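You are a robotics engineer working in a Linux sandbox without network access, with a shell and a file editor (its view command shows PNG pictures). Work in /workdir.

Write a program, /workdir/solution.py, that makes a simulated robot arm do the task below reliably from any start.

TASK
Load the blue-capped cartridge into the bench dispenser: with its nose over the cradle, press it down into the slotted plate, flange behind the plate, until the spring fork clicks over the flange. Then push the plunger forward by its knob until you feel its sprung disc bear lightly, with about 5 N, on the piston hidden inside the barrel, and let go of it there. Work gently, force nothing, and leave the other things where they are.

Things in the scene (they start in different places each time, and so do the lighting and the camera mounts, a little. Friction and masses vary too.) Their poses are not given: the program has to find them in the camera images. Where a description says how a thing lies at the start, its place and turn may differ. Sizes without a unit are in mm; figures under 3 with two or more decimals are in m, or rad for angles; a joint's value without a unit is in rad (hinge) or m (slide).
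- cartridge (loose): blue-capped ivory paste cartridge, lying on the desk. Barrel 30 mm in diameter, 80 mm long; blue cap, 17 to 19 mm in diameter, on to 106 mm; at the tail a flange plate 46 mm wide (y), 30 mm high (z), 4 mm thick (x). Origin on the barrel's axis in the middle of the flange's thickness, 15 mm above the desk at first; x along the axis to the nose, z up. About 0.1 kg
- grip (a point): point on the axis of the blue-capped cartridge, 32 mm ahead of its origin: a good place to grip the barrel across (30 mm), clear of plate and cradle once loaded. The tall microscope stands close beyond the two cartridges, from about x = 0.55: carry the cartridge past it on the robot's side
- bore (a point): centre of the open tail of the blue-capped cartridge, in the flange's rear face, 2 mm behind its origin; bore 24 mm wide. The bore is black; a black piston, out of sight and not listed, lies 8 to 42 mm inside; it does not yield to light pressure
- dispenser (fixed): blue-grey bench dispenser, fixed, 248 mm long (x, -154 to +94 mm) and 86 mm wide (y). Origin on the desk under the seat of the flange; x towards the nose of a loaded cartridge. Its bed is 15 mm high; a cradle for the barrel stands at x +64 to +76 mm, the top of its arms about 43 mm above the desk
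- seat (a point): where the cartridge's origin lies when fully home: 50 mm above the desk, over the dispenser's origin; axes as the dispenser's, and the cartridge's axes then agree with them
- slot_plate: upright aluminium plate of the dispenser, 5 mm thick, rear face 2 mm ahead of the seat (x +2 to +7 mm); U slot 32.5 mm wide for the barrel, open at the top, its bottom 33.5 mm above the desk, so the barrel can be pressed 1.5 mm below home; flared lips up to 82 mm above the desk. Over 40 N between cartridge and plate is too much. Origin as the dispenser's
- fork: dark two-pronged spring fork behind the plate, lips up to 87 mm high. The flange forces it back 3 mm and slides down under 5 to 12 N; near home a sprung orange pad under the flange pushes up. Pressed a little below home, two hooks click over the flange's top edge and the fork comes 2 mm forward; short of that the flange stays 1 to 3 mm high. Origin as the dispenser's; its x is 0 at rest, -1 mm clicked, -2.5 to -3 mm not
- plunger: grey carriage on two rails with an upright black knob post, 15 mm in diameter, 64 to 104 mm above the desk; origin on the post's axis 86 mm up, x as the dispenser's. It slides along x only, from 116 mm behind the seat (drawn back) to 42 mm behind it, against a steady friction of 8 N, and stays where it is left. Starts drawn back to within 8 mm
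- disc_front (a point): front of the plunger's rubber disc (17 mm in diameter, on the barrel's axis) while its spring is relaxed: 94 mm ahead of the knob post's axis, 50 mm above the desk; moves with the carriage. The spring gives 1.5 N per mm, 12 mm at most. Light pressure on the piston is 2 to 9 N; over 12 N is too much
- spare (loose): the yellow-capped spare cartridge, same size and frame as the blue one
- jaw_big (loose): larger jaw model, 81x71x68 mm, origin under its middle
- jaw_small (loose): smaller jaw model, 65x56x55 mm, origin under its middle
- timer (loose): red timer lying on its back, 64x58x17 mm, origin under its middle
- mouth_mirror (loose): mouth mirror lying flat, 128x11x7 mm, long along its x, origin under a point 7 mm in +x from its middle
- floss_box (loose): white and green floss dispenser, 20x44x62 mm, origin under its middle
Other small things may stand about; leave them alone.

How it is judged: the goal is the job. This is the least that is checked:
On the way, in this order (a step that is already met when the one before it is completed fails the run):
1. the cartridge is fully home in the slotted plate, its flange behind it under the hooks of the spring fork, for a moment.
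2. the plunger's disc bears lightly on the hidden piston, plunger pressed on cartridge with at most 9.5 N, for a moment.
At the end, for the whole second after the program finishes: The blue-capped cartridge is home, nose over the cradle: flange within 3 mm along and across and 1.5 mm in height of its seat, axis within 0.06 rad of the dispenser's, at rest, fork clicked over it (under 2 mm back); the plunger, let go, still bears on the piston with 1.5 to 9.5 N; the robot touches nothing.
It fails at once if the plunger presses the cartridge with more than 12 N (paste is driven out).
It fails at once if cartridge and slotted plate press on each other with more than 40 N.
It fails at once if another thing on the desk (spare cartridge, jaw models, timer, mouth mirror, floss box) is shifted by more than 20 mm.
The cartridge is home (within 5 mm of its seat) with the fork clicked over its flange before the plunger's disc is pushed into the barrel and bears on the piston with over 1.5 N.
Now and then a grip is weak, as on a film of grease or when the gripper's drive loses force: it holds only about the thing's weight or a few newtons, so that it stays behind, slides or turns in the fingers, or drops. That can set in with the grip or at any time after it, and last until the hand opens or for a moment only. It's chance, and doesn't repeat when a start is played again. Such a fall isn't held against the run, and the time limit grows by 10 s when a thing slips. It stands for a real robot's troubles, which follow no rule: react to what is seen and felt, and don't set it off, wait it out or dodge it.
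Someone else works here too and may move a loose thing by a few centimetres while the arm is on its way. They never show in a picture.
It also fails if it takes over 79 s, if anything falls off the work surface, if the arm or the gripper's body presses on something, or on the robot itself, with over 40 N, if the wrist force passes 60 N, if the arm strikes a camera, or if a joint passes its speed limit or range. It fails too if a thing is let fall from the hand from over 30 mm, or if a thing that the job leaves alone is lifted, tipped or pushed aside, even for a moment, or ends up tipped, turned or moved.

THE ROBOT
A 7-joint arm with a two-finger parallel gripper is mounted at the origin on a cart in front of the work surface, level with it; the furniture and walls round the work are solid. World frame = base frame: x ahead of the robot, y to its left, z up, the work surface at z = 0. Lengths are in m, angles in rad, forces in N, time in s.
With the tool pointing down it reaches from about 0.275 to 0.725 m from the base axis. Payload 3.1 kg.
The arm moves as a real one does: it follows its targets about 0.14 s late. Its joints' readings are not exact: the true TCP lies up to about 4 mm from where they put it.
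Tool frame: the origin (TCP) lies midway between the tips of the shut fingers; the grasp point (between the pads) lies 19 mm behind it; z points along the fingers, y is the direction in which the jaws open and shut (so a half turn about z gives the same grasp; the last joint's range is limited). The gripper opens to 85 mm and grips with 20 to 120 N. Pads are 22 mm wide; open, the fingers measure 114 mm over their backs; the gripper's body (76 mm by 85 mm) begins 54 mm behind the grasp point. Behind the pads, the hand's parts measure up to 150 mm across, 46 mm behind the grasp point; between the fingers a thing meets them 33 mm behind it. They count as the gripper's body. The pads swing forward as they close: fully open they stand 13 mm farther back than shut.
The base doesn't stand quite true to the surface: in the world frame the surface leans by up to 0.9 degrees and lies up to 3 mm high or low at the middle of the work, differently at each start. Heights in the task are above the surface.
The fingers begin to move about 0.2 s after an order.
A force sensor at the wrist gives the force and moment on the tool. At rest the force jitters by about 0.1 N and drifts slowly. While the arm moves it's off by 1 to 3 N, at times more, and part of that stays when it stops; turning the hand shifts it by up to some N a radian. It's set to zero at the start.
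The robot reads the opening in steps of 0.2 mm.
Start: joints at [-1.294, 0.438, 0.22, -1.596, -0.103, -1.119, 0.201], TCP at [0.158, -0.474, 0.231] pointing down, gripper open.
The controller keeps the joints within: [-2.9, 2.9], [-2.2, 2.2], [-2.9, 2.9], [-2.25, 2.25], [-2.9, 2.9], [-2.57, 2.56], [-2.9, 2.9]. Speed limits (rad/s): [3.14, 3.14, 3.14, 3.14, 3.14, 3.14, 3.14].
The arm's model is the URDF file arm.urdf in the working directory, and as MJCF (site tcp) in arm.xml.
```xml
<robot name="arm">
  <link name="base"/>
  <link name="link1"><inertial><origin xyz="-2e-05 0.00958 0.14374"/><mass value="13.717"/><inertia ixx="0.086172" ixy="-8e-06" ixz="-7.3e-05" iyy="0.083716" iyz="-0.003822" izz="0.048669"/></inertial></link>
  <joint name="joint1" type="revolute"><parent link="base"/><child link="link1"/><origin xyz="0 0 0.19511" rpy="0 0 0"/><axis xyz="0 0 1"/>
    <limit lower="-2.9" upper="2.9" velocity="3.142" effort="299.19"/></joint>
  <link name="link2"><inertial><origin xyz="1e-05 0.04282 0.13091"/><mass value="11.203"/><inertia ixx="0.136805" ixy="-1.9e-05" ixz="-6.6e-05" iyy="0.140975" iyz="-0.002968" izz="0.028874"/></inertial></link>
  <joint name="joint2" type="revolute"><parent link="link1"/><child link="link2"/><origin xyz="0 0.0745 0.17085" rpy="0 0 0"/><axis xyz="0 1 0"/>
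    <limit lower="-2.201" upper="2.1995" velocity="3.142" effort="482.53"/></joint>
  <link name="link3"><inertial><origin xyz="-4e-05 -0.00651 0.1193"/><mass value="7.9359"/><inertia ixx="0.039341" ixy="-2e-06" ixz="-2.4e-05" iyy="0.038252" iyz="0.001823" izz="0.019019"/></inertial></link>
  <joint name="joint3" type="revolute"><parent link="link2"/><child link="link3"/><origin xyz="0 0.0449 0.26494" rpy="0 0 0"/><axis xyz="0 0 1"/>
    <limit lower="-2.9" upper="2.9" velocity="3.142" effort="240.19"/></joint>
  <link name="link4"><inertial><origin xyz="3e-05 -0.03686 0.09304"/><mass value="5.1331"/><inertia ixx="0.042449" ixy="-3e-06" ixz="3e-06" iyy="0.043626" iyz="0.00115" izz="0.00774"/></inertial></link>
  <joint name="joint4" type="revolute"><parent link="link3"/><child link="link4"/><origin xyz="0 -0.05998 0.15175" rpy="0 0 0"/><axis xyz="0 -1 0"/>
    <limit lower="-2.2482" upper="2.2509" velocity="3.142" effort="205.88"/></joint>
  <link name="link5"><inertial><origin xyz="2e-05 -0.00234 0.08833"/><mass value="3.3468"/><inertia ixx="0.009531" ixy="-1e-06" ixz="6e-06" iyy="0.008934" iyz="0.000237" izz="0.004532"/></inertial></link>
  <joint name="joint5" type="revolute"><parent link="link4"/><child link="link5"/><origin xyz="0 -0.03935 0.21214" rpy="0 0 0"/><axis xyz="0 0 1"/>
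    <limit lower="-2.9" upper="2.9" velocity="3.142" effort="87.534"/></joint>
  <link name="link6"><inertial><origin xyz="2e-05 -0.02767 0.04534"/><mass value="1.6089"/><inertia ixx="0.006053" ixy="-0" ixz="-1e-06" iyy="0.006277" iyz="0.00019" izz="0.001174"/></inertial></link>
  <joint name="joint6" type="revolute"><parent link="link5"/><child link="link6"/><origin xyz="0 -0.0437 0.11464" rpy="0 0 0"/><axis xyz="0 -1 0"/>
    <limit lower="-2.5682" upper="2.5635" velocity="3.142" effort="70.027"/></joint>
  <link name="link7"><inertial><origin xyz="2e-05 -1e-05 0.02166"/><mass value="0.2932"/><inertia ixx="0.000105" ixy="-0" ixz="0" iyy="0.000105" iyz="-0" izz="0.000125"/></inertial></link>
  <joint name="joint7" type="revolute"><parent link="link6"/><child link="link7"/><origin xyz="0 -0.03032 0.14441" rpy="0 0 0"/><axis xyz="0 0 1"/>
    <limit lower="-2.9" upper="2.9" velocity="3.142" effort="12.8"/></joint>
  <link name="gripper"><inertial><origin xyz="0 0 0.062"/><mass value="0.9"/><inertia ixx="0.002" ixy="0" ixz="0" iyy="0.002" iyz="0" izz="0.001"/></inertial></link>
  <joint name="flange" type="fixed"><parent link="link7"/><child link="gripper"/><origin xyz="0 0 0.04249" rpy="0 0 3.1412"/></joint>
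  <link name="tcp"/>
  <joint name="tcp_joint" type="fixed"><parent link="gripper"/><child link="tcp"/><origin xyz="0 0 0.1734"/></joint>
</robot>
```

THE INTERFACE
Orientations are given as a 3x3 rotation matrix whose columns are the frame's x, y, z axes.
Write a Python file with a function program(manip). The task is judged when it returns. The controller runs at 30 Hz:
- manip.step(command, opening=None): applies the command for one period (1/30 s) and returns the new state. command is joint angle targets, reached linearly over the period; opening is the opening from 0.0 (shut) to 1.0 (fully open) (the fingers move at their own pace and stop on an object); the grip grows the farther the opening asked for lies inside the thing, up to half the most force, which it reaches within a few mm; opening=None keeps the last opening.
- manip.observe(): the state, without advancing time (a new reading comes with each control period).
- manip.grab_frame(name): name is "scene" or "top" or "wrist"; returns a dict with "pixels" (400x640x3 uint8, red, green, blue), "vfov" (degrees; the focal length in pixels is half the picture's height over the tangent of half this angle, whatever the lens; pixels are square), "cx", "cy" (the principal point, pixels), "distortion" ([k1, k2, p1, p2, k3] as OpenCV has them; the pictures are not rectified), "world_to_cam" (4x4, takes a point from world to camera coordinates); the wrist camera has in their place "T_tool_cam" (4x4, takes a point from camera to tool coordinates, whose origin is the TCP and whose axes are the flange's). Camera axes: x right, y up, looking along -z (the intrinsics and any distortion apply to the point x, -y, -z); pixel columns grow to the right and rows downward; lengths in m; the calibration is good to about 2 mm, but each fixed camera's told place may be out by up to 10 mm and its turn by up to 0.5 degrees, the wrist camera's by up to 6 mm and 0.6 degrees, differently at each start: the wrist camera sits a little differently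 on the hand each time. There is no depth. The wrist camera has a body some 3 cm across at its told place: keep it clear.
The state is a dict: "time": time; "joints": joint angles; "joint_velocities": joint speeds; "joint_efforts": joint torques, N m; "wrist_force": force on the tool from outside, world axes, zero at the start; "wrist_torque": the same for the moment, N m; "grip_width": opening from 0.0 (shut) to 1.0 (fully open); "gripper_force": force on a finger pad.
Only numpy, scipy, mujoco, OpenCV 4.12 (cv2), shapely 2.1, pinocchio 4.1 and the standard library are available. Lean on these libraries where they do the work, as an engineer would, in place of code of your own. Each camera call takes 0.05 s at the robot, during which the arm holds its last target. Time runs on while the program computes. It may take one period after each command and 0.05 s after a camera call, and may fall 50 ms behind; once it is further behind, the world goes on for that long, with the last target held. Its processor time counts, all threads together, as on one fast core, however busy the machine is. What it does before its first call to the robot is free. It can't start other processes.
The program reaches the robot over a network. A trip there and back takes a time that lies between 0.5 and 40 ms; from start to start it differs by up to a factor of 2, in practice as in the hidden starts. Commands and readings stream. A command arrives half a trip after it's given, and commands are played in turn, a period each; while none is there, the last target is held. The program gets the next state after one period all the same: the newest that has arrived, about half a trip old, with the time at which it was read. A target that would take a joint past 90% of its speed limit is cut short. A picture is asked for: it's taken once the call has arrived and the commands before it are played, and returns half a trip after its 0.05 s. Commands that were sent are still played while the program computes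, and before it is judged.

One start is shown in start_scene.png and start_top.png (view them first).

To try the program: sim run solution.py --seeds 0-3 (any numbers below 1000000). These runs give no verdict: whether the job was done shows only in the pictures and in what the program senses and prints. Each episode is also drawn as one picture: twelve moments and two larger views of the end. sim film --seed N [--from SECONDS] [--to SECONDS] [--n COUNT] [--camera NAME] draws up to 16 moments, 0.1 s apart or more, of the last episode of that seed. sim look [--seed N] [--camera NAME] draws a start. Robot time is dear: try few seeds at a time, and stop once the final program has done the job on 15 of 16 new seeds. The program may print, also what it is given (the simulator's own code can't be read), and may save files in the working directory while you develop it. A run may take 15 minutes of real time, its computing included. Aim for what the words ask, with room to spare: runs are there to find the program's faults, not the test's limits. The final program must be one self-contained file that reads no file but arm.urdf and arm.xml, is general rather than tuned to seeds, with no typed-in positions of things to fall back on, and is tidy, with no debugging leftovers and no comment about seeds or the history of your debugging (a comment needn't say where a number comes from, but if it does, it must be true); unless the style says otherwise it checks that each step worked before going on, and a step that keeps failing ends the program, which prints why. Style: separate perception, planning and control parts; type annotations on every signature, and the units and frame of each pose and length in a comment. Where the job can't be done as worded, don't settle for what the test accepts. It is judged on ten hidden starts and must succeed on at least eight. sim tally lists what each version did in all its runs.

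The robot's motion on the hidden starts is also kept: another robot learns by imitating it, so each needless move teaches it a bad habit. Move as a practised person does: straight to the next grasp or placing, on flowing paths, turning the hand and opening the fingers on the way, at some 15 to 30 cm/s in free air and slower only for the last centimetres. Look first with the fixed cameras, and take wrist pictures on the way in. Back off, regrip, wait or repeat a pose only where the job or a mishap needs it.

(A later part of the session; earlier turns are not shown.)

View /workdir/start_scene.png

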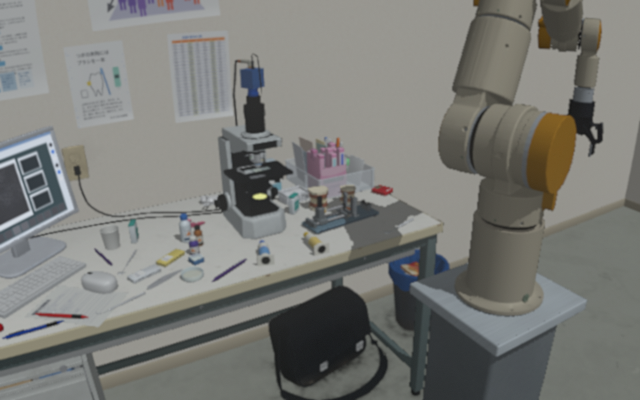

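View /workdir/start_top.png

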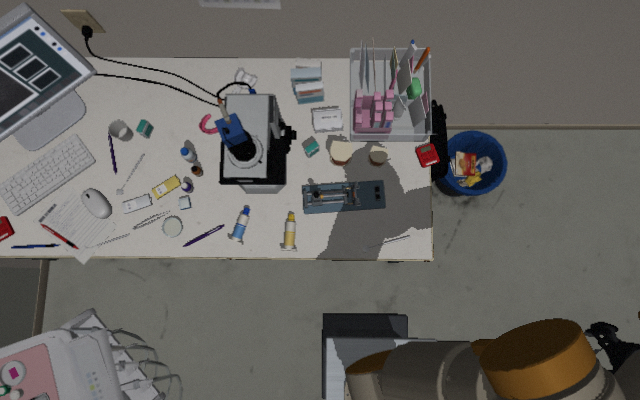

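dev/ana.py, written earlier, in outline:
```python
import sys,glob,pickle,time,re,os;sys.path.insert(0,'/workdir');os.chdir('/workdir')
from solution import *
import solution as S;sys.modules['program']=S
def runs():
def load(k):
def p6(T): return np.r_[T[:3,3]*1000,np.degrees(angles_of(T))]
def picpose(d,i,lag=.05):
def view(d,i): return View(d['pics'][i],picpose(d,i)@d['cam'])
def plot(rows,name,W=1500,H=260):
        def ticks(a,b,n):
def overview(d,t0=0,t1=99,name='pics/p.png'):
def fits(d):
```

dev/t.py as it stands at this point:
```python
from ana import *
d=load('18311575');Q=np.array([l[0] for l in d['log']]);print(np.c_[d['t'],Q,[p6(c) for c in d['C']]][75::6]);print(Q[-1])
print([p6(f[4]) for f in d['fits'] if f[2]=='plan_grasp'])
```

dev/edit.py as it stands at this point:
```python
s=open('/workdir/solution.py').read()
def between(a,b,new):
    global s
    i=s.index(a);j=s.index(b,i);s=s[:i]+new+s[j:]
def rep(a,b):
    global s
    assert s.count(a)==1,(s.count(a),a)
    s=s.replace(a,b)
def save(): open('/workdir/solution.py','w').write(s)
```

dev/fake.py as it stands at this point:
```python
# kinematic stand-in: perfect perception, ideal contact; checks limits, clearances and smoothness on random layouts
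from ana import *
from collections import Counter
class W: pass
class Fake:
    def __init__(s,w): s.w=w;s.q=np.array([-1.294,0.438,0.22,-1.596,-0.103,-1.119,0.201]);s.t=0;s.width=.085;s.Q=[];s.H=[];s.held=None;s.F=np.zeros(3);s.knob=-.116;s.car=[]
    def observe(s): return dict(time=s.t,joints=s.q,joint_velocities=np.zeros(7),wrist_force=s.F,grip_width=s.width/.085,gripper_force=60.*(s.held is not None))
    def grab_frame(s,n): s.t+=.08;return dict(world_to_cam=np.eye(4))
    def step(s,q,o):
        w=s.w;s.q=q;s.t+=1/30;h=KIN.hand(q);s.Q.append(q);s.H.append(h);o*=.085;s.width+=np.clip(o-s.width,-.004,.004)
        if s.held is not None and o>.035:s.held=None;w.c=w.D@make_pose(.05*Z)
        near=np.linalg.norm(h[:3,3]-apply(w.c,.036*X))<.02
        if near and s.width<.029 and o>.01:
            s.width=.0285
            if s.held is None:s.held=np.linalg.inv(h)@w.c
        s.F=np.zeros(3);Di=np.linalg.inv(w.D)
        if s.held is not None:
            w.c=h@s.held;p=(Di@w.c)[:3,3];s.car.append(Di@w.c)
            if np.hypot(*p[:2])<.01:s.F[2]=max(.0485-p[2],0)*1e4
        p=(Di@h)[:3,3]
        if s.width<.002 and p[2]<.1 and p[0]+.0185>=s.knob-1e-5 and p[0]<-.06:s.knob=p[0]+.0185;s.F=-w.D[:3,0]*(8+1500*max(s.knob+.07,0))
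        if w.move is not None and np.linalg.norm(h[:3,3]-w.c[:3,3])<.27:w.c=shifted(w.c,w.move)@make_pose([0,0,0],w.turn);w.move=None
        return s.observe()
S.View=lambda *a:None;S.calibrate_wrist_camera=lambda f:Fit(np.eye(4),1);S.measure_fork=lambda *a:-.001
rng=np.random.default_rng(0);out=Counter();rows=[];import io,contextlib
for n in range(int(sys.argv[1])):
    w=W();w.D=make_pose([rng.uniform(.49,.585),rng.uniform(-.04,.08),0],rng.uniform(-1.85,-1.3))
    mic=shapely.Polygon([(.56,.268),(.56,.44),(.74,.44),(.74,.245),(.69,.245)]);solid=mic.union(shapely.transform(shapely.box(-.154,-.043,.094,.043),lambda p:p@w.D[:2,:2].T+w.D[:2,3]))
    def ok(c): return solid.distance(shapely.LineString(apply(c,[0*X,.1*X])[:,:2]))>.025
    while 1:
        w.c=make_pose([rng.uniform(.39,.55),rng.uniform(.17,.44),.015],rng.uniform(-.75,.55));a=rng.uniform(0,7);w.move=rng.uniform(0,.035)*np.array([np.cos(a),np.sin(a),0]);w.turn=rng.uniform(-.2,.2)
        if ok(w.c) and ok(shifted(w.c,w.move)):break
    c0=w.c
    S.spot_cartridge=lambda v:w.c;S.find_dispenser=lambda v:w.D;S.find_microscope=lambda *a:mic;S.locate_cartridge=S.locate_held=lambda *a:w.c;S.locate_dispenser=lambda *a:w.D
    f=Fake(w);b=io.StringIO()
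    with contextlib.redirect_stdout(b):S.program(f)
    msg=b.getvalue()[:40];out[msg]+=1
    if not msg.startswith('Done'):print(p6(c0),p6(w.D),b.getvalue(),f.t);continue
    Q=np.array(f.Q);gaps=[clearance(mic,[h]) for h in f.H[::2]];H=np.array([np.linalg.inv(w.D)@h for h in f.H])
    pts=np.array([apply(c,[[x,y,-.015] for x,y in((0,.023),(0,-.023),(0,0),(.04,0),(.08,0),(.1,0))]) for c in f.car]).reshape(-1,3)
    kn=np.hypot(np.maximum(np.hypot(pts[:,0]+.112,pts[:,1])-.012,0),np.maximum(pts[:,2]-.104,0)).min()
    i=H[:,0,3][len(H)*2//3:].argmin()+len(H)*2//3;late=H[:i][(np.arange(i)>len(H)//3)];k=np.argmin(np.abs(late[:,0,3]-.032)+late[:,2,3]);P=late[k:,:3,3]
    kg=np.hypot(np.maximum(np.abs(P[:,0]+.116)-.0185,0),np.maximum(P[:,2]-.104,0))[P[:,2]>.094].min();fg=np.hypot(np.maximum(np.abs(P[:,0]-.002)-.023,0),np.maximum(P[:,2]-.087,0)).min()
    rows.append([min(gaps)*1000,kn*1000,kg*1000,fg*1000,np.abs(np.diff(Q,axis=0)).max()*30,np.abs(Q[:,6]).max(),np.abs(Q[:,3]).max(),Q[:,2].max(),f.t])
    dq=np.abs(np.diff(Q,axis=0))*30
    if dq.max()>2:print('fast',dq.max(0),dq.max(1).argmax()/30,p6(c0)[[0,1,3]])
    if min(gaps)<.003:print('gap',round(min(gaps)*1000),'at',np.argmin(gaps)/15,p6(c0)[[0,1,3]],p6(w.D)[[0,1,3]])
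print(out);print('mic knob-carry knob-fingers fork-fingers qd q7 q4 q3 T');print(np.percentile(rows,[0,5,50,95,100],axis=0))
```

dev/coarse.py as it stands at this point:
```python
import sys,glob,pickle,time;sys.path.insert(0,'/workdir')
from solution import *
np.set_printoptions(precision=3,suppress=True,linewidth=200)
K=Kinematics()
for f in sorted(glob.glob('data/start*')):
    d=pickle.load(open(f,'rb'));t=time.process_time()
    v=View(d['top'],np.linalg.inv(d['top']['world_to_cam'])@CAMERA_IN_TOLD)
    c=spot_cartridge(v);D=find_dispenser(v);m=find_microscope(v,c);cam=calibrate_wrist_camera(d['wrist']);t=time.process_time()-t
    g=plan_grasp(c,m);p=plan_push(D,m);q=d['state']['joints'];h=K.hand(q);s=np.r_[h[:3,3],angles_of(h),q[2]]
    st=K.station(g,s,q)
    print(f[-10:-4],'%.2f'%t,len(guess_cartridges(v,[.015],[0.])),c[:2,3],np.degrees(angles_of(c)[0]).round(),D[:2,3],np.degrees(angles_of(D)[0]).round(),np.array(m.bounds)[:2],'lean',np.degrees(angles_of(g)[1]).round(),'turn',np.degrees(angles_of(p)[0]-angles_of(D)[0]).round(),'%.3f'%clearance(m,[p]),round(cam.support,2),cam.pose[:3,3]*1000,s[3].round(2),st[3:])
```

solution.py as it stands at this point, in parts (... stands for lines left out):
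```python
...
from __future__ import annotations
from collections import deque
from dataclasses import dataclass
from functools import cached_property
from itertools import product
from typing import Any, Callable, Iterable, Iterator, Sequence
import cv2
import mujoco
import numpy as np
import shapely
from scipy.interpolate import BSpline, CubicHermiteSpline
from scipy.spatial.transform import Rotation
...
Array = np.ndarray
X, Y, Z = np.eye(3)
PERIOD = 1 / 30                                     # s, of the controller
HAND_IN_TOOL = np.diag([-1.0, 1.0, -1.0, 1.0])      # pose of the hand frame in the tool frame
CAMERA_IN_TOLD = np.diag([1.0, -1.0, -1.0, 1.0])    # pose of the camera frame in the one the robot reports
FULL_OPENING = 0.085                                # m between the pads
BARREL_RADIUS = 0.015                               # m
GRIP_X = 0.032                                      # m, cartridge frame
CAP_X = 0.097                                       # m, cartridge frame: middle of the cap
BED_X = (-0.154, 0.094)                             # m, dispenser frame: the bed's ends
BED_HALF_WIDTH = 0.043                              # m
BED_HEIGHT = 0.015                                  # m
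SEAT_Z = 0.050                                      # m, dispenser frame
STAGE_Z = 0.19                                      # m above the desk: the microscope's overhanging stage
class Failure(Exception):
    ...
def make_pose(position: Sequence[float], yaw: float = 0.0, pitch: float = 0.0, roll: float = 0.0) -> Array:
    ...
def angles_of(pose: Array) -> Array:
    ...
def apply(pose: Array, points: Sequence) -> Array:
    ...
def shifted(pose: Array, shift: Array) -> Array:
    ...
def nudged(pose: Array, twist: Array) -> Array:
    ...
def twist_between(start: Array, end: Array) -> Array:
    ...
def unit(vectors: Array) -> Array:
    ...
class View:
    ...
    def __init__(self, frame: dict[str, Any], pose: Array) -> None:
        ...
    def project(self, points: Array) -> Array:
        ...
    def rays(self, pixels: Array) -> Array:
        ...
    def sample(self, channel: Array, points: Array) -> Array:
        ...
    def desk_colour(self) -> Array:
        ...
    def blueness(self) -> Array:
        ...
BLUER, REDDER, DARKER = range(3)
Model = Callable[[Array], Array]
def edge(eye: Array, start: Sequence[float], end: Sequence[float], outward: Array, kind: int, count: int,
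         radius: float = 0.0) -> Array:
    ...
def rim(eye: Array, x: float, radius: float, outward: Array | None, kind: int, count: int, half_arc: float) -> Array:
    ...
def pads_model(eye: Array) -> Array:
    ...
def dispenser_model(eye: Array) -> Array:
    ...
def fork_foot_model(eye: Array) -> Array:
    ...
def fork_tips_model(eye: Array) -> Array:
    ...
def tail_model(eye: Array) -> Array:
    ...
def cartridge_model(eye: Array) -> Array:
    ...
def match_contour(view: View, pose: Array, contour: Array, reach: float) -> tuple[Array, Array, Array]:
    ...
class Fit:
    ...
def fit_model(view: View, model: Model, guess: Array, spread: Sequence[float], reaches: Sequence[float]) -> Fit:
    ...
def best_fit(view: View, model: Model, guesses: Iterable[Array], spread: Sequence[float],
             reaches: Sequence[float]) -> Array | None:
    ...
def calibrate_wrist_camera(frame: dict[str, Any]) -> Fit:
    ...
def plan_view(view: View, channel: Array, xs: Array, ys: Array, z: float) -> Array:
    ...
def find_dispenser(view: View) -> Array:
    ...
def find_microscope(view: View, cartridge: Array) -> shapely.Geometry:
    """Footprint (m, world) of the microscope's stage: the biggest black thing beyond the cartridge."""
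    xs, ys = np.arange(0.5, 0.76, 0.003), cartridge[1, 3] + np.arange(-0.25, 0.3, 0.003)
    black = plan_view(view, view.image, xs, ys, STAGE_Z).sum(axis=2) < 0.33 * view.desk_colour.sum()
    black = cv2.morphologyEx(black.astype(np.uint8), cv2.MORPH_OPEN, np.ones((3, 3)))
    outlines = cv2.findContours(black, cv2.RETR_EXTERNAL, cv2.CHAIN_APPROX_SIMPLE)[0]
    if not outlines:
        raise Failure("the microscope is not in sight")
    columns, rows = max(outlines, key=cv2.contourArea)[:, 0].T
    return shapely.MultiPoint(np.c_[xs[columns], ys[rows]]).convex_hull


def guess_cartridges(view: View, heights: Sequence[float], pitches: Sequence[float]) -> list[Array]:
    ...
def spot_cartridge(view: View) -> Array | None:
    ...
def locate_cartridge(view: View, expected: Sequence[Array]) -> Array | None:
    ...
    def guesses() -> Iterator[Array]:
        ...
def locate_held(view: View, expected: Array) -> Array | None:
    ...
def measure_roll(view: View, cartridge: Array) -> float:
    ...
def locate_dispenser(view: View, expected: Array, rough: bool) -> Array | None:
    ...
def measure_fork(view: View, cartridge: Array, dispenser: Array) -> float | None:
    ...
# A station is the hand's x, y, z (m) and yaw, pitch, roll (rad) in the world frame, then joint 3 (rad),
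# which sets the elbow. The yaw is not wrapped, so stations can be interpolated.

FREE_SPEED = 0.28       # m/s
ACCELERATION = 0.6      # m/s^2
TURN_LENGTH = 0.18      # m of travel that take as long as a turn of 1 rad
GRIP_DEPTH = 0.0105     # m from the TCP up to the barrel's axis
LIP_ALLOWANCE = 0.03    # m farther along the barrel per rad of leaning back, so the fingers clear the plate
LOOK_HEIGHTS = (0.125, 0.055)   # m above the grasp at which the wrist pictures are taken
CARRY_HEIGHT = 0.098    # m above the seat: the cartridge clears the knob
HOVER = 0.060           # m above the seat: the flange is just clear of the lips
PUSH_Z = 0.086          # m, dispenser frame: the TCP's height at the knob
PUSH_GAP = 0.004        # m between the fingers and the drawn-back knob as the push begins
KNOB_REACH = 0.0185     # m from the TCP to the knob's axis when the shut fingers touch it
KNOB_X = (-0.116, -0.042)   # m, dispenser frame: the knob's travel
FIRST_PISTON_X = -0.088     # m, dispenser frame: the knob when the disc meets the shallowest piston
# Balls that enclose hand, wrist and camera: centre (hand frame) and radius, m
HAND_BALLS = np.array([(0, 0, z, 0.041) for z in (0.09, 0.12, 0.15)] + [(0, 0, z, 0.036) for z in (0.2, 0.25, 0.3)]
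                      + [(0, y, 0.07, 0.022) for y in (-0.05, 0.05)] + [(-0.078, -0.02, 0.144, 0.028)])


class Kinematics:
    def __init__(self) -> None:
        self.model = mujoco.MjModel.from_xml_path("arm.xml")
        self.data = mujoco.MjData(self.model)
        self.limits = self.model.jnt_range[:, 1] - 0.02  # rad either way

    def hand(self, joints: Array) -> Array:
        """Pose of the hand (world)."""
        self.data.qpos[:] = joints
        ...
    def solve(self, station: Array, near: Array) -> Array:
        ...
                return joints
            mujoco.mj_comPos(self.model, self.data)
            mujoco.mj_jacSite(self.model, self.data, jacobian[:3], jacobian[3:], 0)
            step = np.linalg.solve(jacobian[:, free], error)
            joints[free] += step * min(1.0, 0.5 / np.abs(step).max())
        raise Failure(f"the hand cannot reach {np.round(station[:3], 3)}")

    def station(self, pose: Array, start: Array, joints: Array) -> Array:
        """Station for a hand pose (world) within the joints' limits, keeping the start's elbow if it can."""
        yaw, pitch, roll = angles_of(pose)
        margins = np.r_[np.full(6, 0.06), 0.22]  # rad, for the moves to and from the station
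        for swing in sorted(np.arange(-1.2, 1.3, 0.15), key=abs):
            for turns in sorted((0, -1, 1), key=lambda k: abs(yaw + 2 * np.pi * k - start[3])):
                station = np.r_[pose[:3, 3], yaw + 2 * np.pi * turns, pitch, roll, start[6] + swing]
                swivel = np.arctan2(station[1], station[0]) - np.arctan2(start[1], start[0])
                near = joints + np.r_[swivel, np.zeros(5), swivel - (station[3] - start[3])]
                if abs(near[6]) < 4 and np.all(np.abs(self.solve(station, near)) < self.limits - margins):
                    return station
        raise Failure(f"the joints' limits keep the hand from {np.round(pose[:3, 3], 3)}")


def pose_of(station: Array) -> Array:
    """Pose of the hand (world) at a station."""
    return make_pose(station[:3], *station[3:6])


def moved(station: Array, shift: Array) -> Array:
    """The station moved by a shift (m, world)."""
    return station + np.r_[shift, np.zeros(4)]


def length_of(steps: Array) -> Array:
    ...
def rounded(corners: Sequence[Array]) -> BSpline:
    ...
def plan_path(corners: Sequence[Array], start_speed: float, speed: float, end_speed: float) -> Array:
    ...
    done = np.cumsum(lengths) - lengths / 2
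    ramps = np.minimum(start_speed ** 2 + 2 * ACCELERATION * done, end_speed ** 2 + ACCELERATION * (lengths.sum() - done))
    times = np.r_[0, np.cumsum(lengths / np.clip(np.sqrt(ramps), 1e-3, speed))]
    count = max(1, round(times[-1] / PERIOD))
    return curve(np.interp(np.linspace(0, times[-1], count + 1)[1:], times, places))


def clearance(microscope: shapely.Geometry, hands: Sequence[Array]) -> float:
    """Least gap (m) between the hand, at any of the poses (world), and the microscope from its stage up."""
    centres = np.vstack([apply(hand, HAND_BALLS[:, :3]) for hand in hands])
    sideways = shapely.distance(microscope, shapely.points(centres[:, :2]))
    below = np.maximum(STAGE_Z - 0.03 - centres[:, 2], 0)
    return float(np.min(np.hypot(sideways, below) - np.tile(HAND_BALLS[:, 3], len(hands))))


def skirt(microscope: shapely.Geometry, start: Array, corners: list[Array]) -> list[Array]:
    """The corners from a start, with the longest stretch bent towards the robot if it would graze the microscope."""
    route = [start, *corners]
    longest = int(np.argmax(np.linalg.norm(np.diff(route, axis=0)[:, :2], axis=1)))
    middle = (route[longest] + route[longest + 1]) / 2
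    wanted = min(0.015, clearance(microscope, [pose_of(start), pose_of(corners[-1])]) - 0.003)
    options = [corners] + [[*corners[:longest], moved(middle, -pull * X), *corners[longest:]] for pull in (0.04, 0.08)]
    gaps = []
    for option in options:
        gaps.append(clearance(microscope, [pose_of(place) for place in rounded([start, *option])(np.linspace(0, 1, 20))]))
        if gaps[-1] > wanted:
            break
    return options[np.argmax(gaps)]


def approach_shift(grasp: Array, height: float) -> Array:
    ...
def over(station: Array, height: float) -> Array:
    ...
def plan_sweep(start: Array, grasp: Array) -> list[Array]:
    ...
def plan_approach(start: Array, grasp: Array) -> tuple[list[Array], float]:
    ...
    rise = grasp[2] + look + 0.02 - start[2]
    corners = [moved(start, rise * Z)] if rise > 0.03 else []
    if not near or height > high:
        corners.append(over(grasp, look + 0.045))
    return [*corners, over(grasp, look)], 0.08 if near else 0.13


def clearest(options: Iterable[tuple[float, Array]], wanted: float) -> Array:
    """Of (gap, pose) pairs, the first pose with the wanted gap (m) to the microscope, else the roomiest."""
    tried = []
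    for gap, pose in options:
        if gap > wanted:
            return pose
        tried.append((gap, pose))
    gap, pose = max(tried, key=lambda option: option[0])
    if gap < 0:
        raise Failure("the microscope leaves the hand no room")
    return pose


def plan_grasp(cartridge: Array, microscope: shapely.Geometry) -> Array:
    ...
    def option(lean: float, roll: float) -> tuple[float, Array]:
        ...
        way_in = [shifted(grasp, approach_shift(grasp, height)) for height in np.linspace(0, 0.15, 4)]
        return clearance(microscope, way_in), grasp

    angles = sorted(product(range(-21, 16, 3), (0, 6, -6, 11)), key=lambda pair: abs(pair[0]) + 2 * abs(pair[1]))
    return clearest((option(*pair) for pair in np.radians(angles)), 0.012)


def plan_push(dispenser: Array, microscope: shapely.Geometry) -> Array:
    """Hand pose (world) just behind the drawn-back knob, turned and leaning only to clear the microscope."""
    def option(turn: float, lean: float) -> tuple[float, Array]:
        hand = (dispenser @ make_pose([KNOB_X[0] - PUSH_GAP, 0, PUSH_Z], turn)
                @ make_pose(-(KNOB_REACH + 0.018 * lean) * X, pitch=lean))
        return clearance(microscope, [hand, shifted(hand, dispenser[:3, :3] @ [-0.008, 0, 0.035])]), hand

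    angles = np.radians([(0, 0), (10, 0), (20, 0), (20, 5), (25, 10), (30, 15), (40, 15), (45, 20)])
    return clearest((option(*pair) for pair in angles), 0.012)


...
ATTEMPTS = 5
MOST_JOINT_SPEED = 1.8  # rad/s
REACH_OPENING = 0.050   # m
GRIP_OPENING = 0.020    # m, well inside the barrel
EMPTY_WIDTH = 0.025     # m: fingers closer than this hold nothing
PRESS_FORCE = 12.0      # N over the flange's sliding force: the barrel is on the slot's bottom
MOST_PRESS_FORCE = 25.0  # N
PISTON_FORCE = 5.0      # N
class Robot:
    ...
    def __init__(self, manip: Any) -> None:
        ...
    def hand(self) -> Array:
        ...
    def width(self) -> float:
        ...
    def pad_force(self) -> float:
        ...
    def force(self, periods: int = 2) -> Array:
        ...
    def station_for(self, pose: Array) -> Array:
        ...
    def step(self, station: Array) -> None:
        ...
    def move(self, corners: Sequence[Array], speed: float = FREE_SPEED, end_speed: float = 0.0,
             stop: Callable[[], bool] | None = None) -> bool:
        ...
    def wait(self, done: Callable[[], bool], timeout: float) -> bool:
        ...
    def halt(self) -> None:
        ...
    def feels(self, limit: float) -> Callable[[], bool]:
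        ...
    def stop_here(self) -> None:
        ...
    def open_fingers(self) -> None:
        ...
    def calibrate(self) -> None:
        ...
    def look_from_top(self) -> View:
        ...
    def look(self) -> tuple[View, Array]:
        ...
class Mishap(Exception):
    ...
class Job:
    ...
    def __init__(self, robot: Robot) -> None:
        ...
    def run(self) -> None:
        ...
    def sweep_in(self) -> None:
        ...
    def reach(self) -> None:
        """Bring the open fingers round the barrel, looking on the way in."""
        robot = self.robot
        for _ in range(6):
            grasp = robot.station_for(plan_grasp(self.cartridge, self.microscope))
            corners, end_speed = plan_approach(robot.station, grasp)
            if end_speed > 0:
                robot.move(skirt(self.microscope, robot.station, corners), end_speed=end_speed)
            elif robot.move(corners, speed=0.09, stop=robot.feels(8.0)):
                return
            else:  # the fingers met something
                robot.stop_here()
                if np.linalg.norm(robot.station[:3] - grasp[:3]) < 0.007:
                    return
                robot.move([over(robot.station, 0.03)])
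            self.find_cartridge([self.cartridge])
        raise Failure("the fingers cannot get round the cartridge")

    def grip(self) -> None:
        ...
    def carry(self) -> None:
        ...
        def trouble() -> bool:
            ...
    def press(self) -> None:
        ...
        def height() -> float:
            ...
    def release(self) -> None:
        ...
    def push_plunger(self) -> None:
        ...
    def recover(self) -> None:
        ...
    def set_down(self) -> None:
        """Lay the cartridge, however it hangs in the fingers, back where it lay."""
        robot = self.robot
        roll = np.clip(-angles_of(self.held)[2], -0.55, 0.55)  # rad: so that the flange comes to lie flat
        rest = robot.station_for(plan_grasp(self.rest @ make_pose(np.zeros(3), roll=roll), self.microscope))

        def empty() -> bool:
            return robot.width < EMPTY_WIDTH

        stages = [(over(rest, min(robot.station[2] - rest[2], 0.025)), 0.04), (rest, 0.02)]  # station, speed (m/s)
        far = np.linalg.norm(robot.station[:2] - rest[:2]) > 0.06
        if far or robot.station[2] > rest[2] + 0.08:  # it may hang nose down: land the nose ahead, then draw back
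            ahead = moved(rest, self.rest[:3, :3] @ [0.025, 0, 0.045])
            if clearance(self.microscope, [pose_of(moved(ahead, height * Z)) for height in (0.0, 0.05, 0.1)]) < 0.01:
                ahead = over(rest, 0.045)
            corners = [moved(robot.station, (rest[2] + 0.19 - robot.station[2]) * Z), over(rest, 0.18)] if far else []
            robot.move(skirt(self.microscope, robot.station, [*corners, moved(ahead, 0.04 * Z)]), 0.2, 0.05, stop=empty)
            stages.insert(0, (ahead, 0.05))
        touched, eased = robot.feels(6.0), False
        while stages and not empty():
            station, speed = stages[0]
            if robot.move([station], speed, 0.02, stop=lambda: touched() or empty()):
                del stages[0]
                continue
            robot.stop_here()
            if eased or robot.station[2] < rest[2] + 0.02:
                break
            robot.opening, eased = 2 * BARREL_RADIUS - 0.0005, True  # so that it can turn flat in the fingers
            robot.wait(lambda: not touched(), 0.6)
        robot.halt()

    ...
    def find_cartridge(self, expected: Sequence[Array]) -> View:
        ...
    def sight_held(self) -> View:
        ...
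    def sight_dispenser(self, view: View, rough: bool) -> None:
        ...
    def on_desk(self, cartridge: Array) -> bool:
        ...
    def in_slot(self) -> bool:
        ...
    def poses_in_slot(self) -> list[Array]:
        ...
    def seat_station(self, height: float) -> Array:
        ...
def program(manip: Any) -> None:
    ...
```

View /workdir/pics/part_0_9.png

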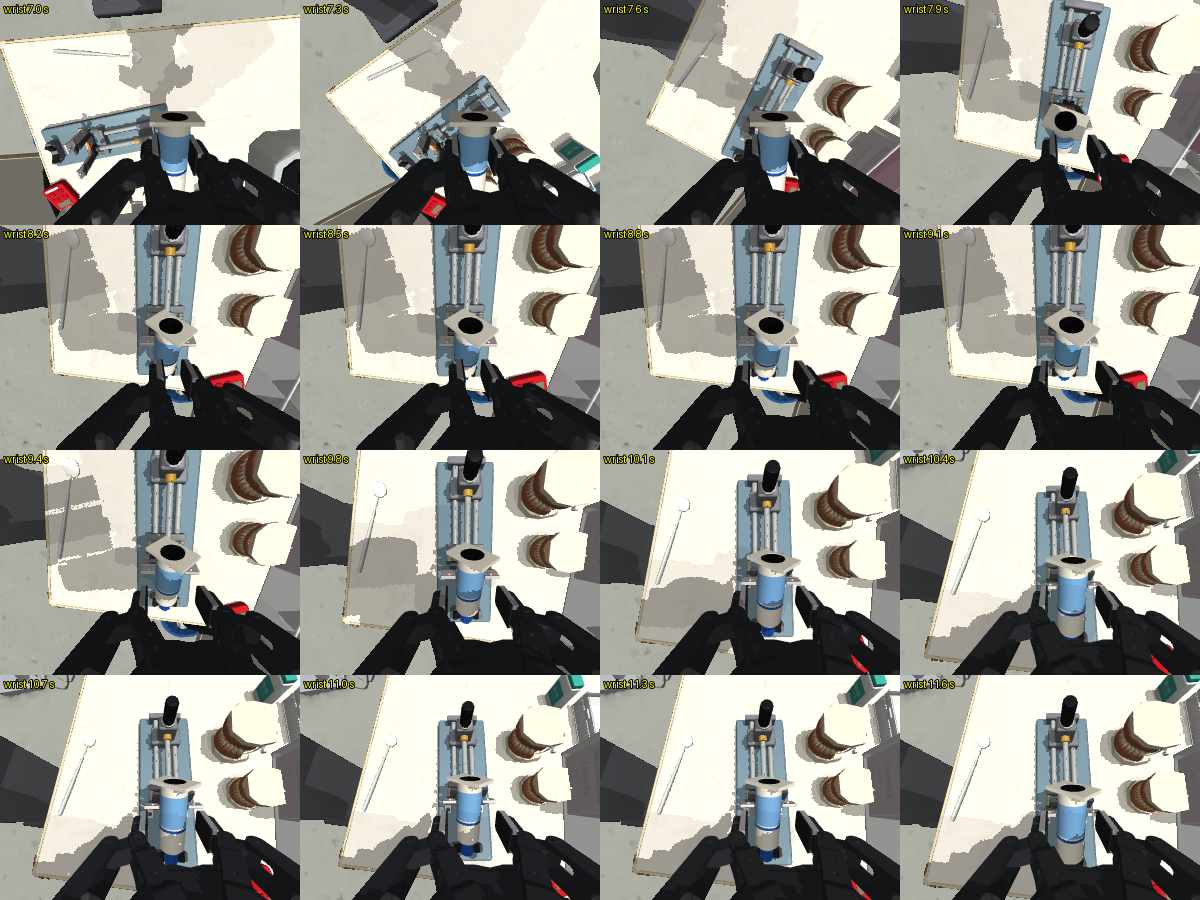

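```bash
cd /workdir; cat > dev/t.py <<'E'
from ana import *
np.set_printoptions(precision=3)
d=load('18311575')
for i in range(60,len(d['t']),14):
    q=d['log'][i][0];h=KIN.hand(q);w=apply(h,.36*Z);print(q,h[:3,3],w,KIN.data.xpos[6],np.linalg.norm(w-[0,0,.366]).round(3))
d=load('18418896');m=(d['t']>5.6)&(d['t']<6.7);print(d['g'][m].round(),d['w'][m].round(1))
ims=[]
for f in sorted(glob.glob('data/run_*'))[2:]:
    d=load(f[9:-4]);p=d['pics'][0];v=View(p,np.linalg.inv(p['world_to_cam'])@CAMERA_IN_TOLD)
    D0=[x[4] for x in d['fits'] if x[2]=='find_dispenser'][0];D1=[x[4] for x in d['fits'] if x[2]=='locate_dispenser'][0];e=(D1-D0)[:2,3]
    xs,ys=np.arange(.52,.74,.001),np.arange(.2,.46,.001)
    im=plan_view(v,v.image,xs-e[0],ys-e[1],.19);im=(255*(im/255)**.5).astype(np.uint8)
    im[:,40]=(255,0,0);im[60]=(255,0,0);ims.append(im.transpose(1,0,2)[::-1,::-1])
cv2.imwrite('pics/t.png',np.vstack([np.hstack(ims[:5]),np.hstack(ims[5:10])])[...,::-1])
E
python3 dev/t.py
```

View /workdir/pics/t.png

```text
[-0.189  0.431  0.221 -1.69  -0.112 -1.034 -1.282] [ 0.479 -0.071  0.208] [ 0.48  -0.069  0.568] [ 0.478 -0.039  0.568] 0.525
[ 0.072  0.482  0.221 -1.62  -0.126 -1.049 -1.731] [0.505 0.056 0.204] [0.503 0.059 0.564] [0.493 0.087 0.564] 0.544
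[ 0.354  0.453  0.221 -1.853 -0.312 -0.7   -1.989] [0.5   0.183 0.172] [0.429 0.184 0.525] [0.409 0.206 0.521] 0.494
[ 0.383  0.58   0.221 -1.923 -0.544 -0.421 -1.989] [0.533 0.23  0.115] [0.431 0.207 0.46 ] [0.406 0.222 0.454] 0.487
[ 0.338  0.614  0.221 -2.1   -1.297 -0.266 -1.282] [0.538 0.238 0.094] [0.406 0.22  0.428] [0.378 0.215 0.417] 0.465
[ 0.29   0.712  0.221 -2.05  -1.523 -0.253 -1.115] [0.563 0.24  0.062] [0.428 0.221 0.395] [0.401 0.212 0.384] 0.483
[ 0.261  0.807  0.221 -1.973 -1.596 -0.248 -1.087] [0.587 0.24  0.031] [0.454 0.221 0.365] [0.427 0.21  0.354] 0.505
[ 0.244  0.858  0.221 -1.942 -1.687 -0.248 -1.019] [0.595 0.241 0.012] [0.462 0.222 0.346] [0.436 0.209 0.335] 0.513
[ 0.245  0.857  0.221 -1.943 -1.685 -0.248 -1.02 ] [0.595 0.241 0.012] [0.462 0.222 0.346] [0.436 0.209 0.336] 0.512
[ 0.294  0.716  0.221 -2.026 -1.426 -0.254 -1.211] [0.569 0.238 0.063] [0.436 0.219 0.397] [0.408 0.212 0.386] 0.489
[ 0.339  0.472  0.221 -2.222 -1.184 -0.35  -1.134] [0.501 0.179 0.129] [0.367 0.195 0.463] [0.339 0.192 0.452] 0.427
[ 0.  0.  0.  0.  0.  0.  5. 59. 59. 59. 60. 60. 60. 60. 48. 13.  9.  7.  7.  7.  6.  5.  2.  0.  0.  0.  0.  0.  0.  0.  0.  0.] [39.3 34.3 31.4 31.1 30.9 30.9 29.6 28.4 28.4 28.4 28.4 28.4 28.4 28.4 28.8 29.6 29.6 29.6 29.6 29.6 29.6 29.6 29.6 26.3 21.2 20.1 20.1 20.1 20.1 20.1 20.1 20.1]
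```

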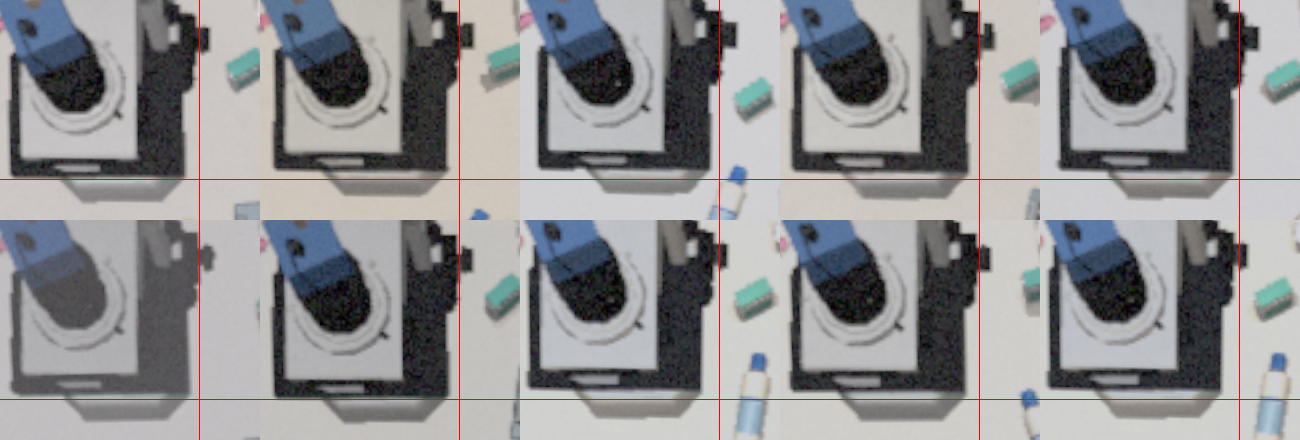

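```bash
cd /workdir/dev; python3 - <<'E'
from edit import *
rep("return shapely.MultiPoint(np.c_[xs[columns], ys[rows]]).convex_hull","return shapely.make_valid(shapely.Polygon(np.c_[xs[columns], ys[rows]]))")
rep('''

class Kinematics:''','''
# Points 5 mm under the skin of the fingers as they reach for the barrel: m, hand frame
FINGER_POINTS = np.array([(side * x, way * y, z) for side in (1, -1) for way in (1, -1) for x, y, z in
                          ((0.006, 0.029, 0.006), (0.006, 0.033, 0.02), (0.008, 0.035, 0.038), (0.014, 0.03, 0.055))])
# Bed, plate and fork, cradle, rails, rod, and knob as blocks on the desk: x from and to, half width, height, m
DISPENSER_BLOCKS = np.array([(*BED_X, BED_HALF_WIDTH, BED_HEIGHT), (-0.01, 0.012, 0.04, 0.085), (0.064, 0.076, 0.027, 0.043),
                             (-0.15, -0.018, 0.027, 0.032), (-0.11, -0.014, 0.009, 0.059), (-0.13, -0.095, 0.016, 0.104)])
SHOULDER = 0.366 * Z    # m, world
WRIST = 0.36 * Z        # m, hand frame
LEAST_REACH = 0.445     # m from shoulder to wrist, short of the elbow's limit


class Kinematics:''')
between("    def station(","def pose_of(",'''    def station(self, pose: Array, start: Array, joints: Array) -> Array:
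        """Station for a hand pose (world), given a start and its joints (rad).

        The elbow swings only as far as it must for the last joint to have room and the wrist to stay bent.
        """
        yaw, pitch, roll = angles_of(pose)
        yaws = sorted(yaw + 2 * np.pi * np.arange(-1, 3), key=lambda turned: abs(turned - start[3]))
        for bend, swing, yaw in product((0.42, 0.15), sorted(np.arange(-1.2, 1.3, 0.15), key=abs), yaws):
            station = np.r_[pose[:3, 3], yaw, pitch, roll, start[6] + swing]
            swivel = np.arctan2(station[1], station[0]) - np.arctan2(start[1], start[0])
            near = joints + np.r_[swivel, np.zeros(5), swivel - (yaw - start[3])]
            if abs(near[6] + near[4]) > 4:
                continue
            solved = self.solve(station, near)
            if np.all(np.abs(solved) < self.limits - np.r_[np.full(6, 0.04), 0.22]) and solved[5] < -bend:
                return station
        raise Failure(f"the joints' limits keep the hand from {np.round(pose[:3, 3], 3)}")


''')
between("def clearance(","def skirt(",'''def clearance(microscope: shapely.Geometry, hands: Sequence[Array]) -> float:
    """Least room (m) at any of the hand's poses (world): to the microscope from its stage up, or to fold the arm."""
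    centres = np.vstack([apply(hand, HAND_BALLS[:, :3]) for hand in hands])
    sideways = shapely.distance(microscope, shapely.points(centres[:, :2]))
    below = np.maximum(STAGE_Z - 0.03 - centres[:, 2], 0)
    reach = np.linalg.norm([apply(hand, WRIST) - SHOULDER for hand in hands], axis=1)
    return float(min(np.min(np.hypot(sideways, below) - np.tile(HAND_BALLS[:, 3], len(hands))), reach.min() - LEAST_REACH))


def finger_clearance(dispenser: Array, hands: Sequence[Array]) -> float:
    """Least distance (m) of the fingers' points from the dispenser, at any of the hand's poses (world)."""
    x, y, z = np.vstack([apply(np.linalg.inv(dispenser) @ hand, FINGER_POINTS) for hand in hands]).T[..., None]
    first, last, half_width, top = DISPENSER_BLOCKS.T
    outside = np.maximum([np.maximum(first - x, x - last), np.abs(y) - half_width, z - top], 0)
    return float(np.linalg.norm(outside, axis=0).min())


''')
rep("wanted = min(0.015, clearance","wanted = min(ROOM, clearance")
between("def clearest(","def plan_push(",'''def clearest(options: Iterable[tuple[float, Array]]) -> Array:
    """Of (clearance in m, pose) pairs, the first pose with room enough, else the one with the most."""
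    tried = []
    for gap, pose in options:
        if gap > ROOM:
            return pose
        tried.append((gap, pose))
    gap, pose = max(tried, key=lambda option: option[0])
    if gap < 0:
        raise Failure("there is no room for the hand beside the microscope")
    return pose


def plan_grasp(cartridge: Array, microscope: shapely.Geometry, dispenser: Array) -> Array:
    """Hand pose (world) that grips the barrel, as square and as near the grip point as there is room for."""
    def option(lean: float, roll: float, slide: float) -> tuple[float, Array]:
        along = GRIP_X + LIP_ALLOWANCE * max(-lean, 0.0) + slide
        depth = GRIP_DEPTH - 0.011 * abs(lean) - 0.02 * abs(roll)  # m: the pads' corners must clear the desk
        grasp = cartridge @ make_pose(along * X, pitch=lean, roll=roll) @ make_pose(-depth * Z)
        way_in = [shifted(grasp, approach_shift(grasp, height)) for height in (0.0, 0.04, 0.09, 0.14)]
        return min(clearance(microscope, way_in), finger_clearance(dispenser, way_in) + 0.002), grasp

    choices = product(np.radians(np.arange(-18, 16, 3)), np.radians([0, 6, -6, 11]), (0.0, 0.01, 0.022))
    return clearest(option(*choice) for choice in sorted(choices, key=lambda choice: np.abs(choice) @ [1, 2, 25]))


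''')
rep("for pair in angles), 0.012)","for pair in angles))")
rep("    return clearest((option(*pair) for pair in angles))","    return clearest(option(*pair) for pair in angles)")
rep("LIP_ALLOWANCE = ","ROOM = 0.009            # m wanted round the hand\nLIP_ALLOWANCE = ")
rep("plan_grasp(self.cartridge, self.microscope))","plan_grasp(self.cartridge, self.microscope, self.dispenser))")
rep('''        rest = robot.station_for(plan_grasp(self.rest @ make_pose(np.zeros(3), roll=roll), self.microscope))''','''        rolled = self.rest @ make_pose(np.zeros(3), roll=roll)
        rest = robot.station_for(plan_grasp(rolled, self.microscope, self.dispenser))''')
rep("robot.move(corners, speed=0.09, stop=robot.feels(8.0))","robot.move(corners, speed=0.08 if self.on_desk(self.cartridge) else 0.025, stop=robot.feels(7.0))")
save()
t=open('fake.py').read()
t=t.replace("mic=shapely.Polygon([(.56,.268),(.56,.44),(.74,.44),(.74,.245),(.69,.245)])","mic=shapely.Polygon([(.562,.268),(.562,.45),(.74,.45),(.74,.245),(.685,.245),(.685,.258),(.65,.258),(.65,.268)])").replace("rng.uniform(.39,.55)","rng.uniform(.39,.57)").replace("np.abs(Q[:,3]).max(),","np.abs(Q[:,3]).max(),Q[:,5].max(),np.ptp(Q[:,4]),").replace("q4 q3","q4 q6 q5range q3").replace("Q[:,2].max(),f.t]","Q[:,2].max(),f.t,max(PT)*1000]").replace("f=Fake(w);","f=Fake(w);PT=[];")
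t=t.replace("rng=np.random","_pg=S.plan_grasp\ndef pg(*a):\n    t=time.process_time();o=_pg(*a);PT.append(time.process_time()-t);return o\nS.plan_grasp=pg\nrng=np.random")
open('fake.py','w').write(t)
t=open('coarse.py').read().replace("plan_grasp(c,m)","plan_grasp(c,m,D)").replace("np.degrees(angles_of(g)[1]).round()","np.degrees(angles_of(g)[1:]).round()");open('coarse.py','w').write(t)
E
python3 fake.py 300; cd ..;python3 dev/coarse.py | cut -c1-110
```

```text
[561.72 226.23  15.   -10.57   0.     0.  ] [ 568.08  -18.55    0.   -100.32    0.      0.  ] Trying again: the cartridge sits too badly in the fingers to be loaded.
Done: the fork has clicked and the disc bears on the piston with about 4.6 N.
 22.046666666666926
gap 3 at 11.2 [393.57 305.94 -12.11] [582.83  79.72 -82.1 ]
[536.51 247.29  15.   -18.43   0.     0.  ] [551.48 -23.1    0.   -81.78   0.     0.  ] Stopped: the path runs into a joint's limit
 3.5066666666666646
356514 0.13 2 [0.455 0.312] -32.0 [0.519 0.02 ] -77.0 [0.557 0.26 ] lean [0. 0.] turn 0.0 0.073 1.0 [-81.746 -
359830 0.11 3 [0.412 0.371] -5.0 [ 0.519 -0.007] -104.0 [0.569 0.247] lean [-0.  0.] turn 0.0 0.038 1.0 [-82.5
102636 0.08 2 [0.414 0.415] -22.0 [0.531 0.066] -88.0 [0.56 0.24] lean [-0. -0.] turn 0.0 0.030 0.96 [-78.996 
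103314 0.10 3 [0.428 0.413] 3.0 [0.519 0.074] -102.0 [0.569 0.247] lean [-0.  0.] turn 10.0 0.014 1.0 [-83.755
105976 0.11 4 [0.494 0.288] -20.0 [ 0.551 -0.029] -102.0 [0.557 0.248] lean [-12.  -0.] turn 0.0 0.061 0.93 [-
106649 0.08 3 [0.483 0.243] -40.0 [ 0.519 -0.015] -97.0 [0.56  0.242] lean [-3.  0.] turn 0.0 0.048 0.95 [-75.
113328 0.08 3 [0.396 0.364] -2.0 [0.499 0.069] -93.0 [0.566 0.246] lean [-0.  0.] turn 0.0 0.045 1.0 [-79.443 
121281 0.08 3 [0.402 0.304] 22.0 [0.576 0.056] -98.0 [0.56  0.249] lean [-0. -0.] turn 30.0 0.022 0.96 [-79.36
127830 0.10 5 [0.539 0.229] -8.0 [ 0.576 -0.019] -82.0 [0.563 0.243] lean [-15.   6.] turn 0.0 0.058 1.0 [-80.
128664 0.10 3 [0.516 0.179] 22.0 [ 0.573 -0.024] -82.0 [0.572 0.25 ] lean [-0.  0.] turn 0.0 0.075 0.98 [-79.4
134673 0.08 2 [0.435 0.352] -2.0 [ 0.513 -0.035] -100.0 [0.566 0.264] lean [0. 0.] turn 0.0 0.072 1.0 [-82.971
135945 0.08 2 [0.482 0.256] -6.0 [0.518 0.022] -103.0 [0.548 0.249] lean [-6. -0.] turn 20.0 0.026 0.98 [-84.0
141450 0.08 2 [0.447 0.414] -14.0 [0.528 0.04 ] -99.0 [0.56  0.254] lean [0. 0.] turn 20.0 0.030 1.0 [-77.397 
141900 0.09 2 [0.457 0.429] -22.0 [0.569 0.041] -97.0 [0.575 0.251] lean [-0.  0.] turn 20.0 0.015 1.0 [-79.59
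/workdir/solution.py:537: RuntimeWarning: invalid value encountered in sqrt
  times = np.r_[0, np.cumsum(lengths / np.clip(np.sqrt(ramps), 1e-3, speed))]
Traceback (most recent call last):
  File "/workdir/dev/fake.py", line 40, in <module>
    with contextlib.redirect_stdout(b):S.program(f)
                                       ~~~~~~~~~^^^
  File "/workdir/solution.py", line 1072, in program
    Job(Robot(manip)).run()
    ~~~~~~~~~~~~~~~~~~~~~^^
  File "/workdir/solution.py", line 801, in run
    self.reach()
    ~~~~~~~~~~^^
  File "/workdir/solution.py", line 836, in reach
    elif robot.move(corners, speed=0.08 if self.on_desk(self.cartridge) else 0.025, stop=robot.feels(7.0)):
         ~~~~~~~~~~^^^^^^^^^^^^^^^^^^^^^^^^^^^^^^^^^^^^^^^^^^^^^^^^^^^^^^^^^^^^^^^^^^^^^^^^^^^^^^^^^^^^^^^
  File "/workdir/solution.py", line 717, in move
    for station in plan_path([self.station, *lead, *corners], pace, speed, end_speed):
                   ~~~~~~~~~^^^^^^^^^^^^^^^^^^^^^^^^^^^^^^^^^^^^^^^^^^^^^^^^^^^^^^^^^
  File "/workdir/solution.py", line 538, in plan_path
    count = max(1, round(times[-1] / PERIOD))
                   ~~~~~^^^^^^^^^^^^^^^^^^^^
ValueError: cannot convert float NaN to integer
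```

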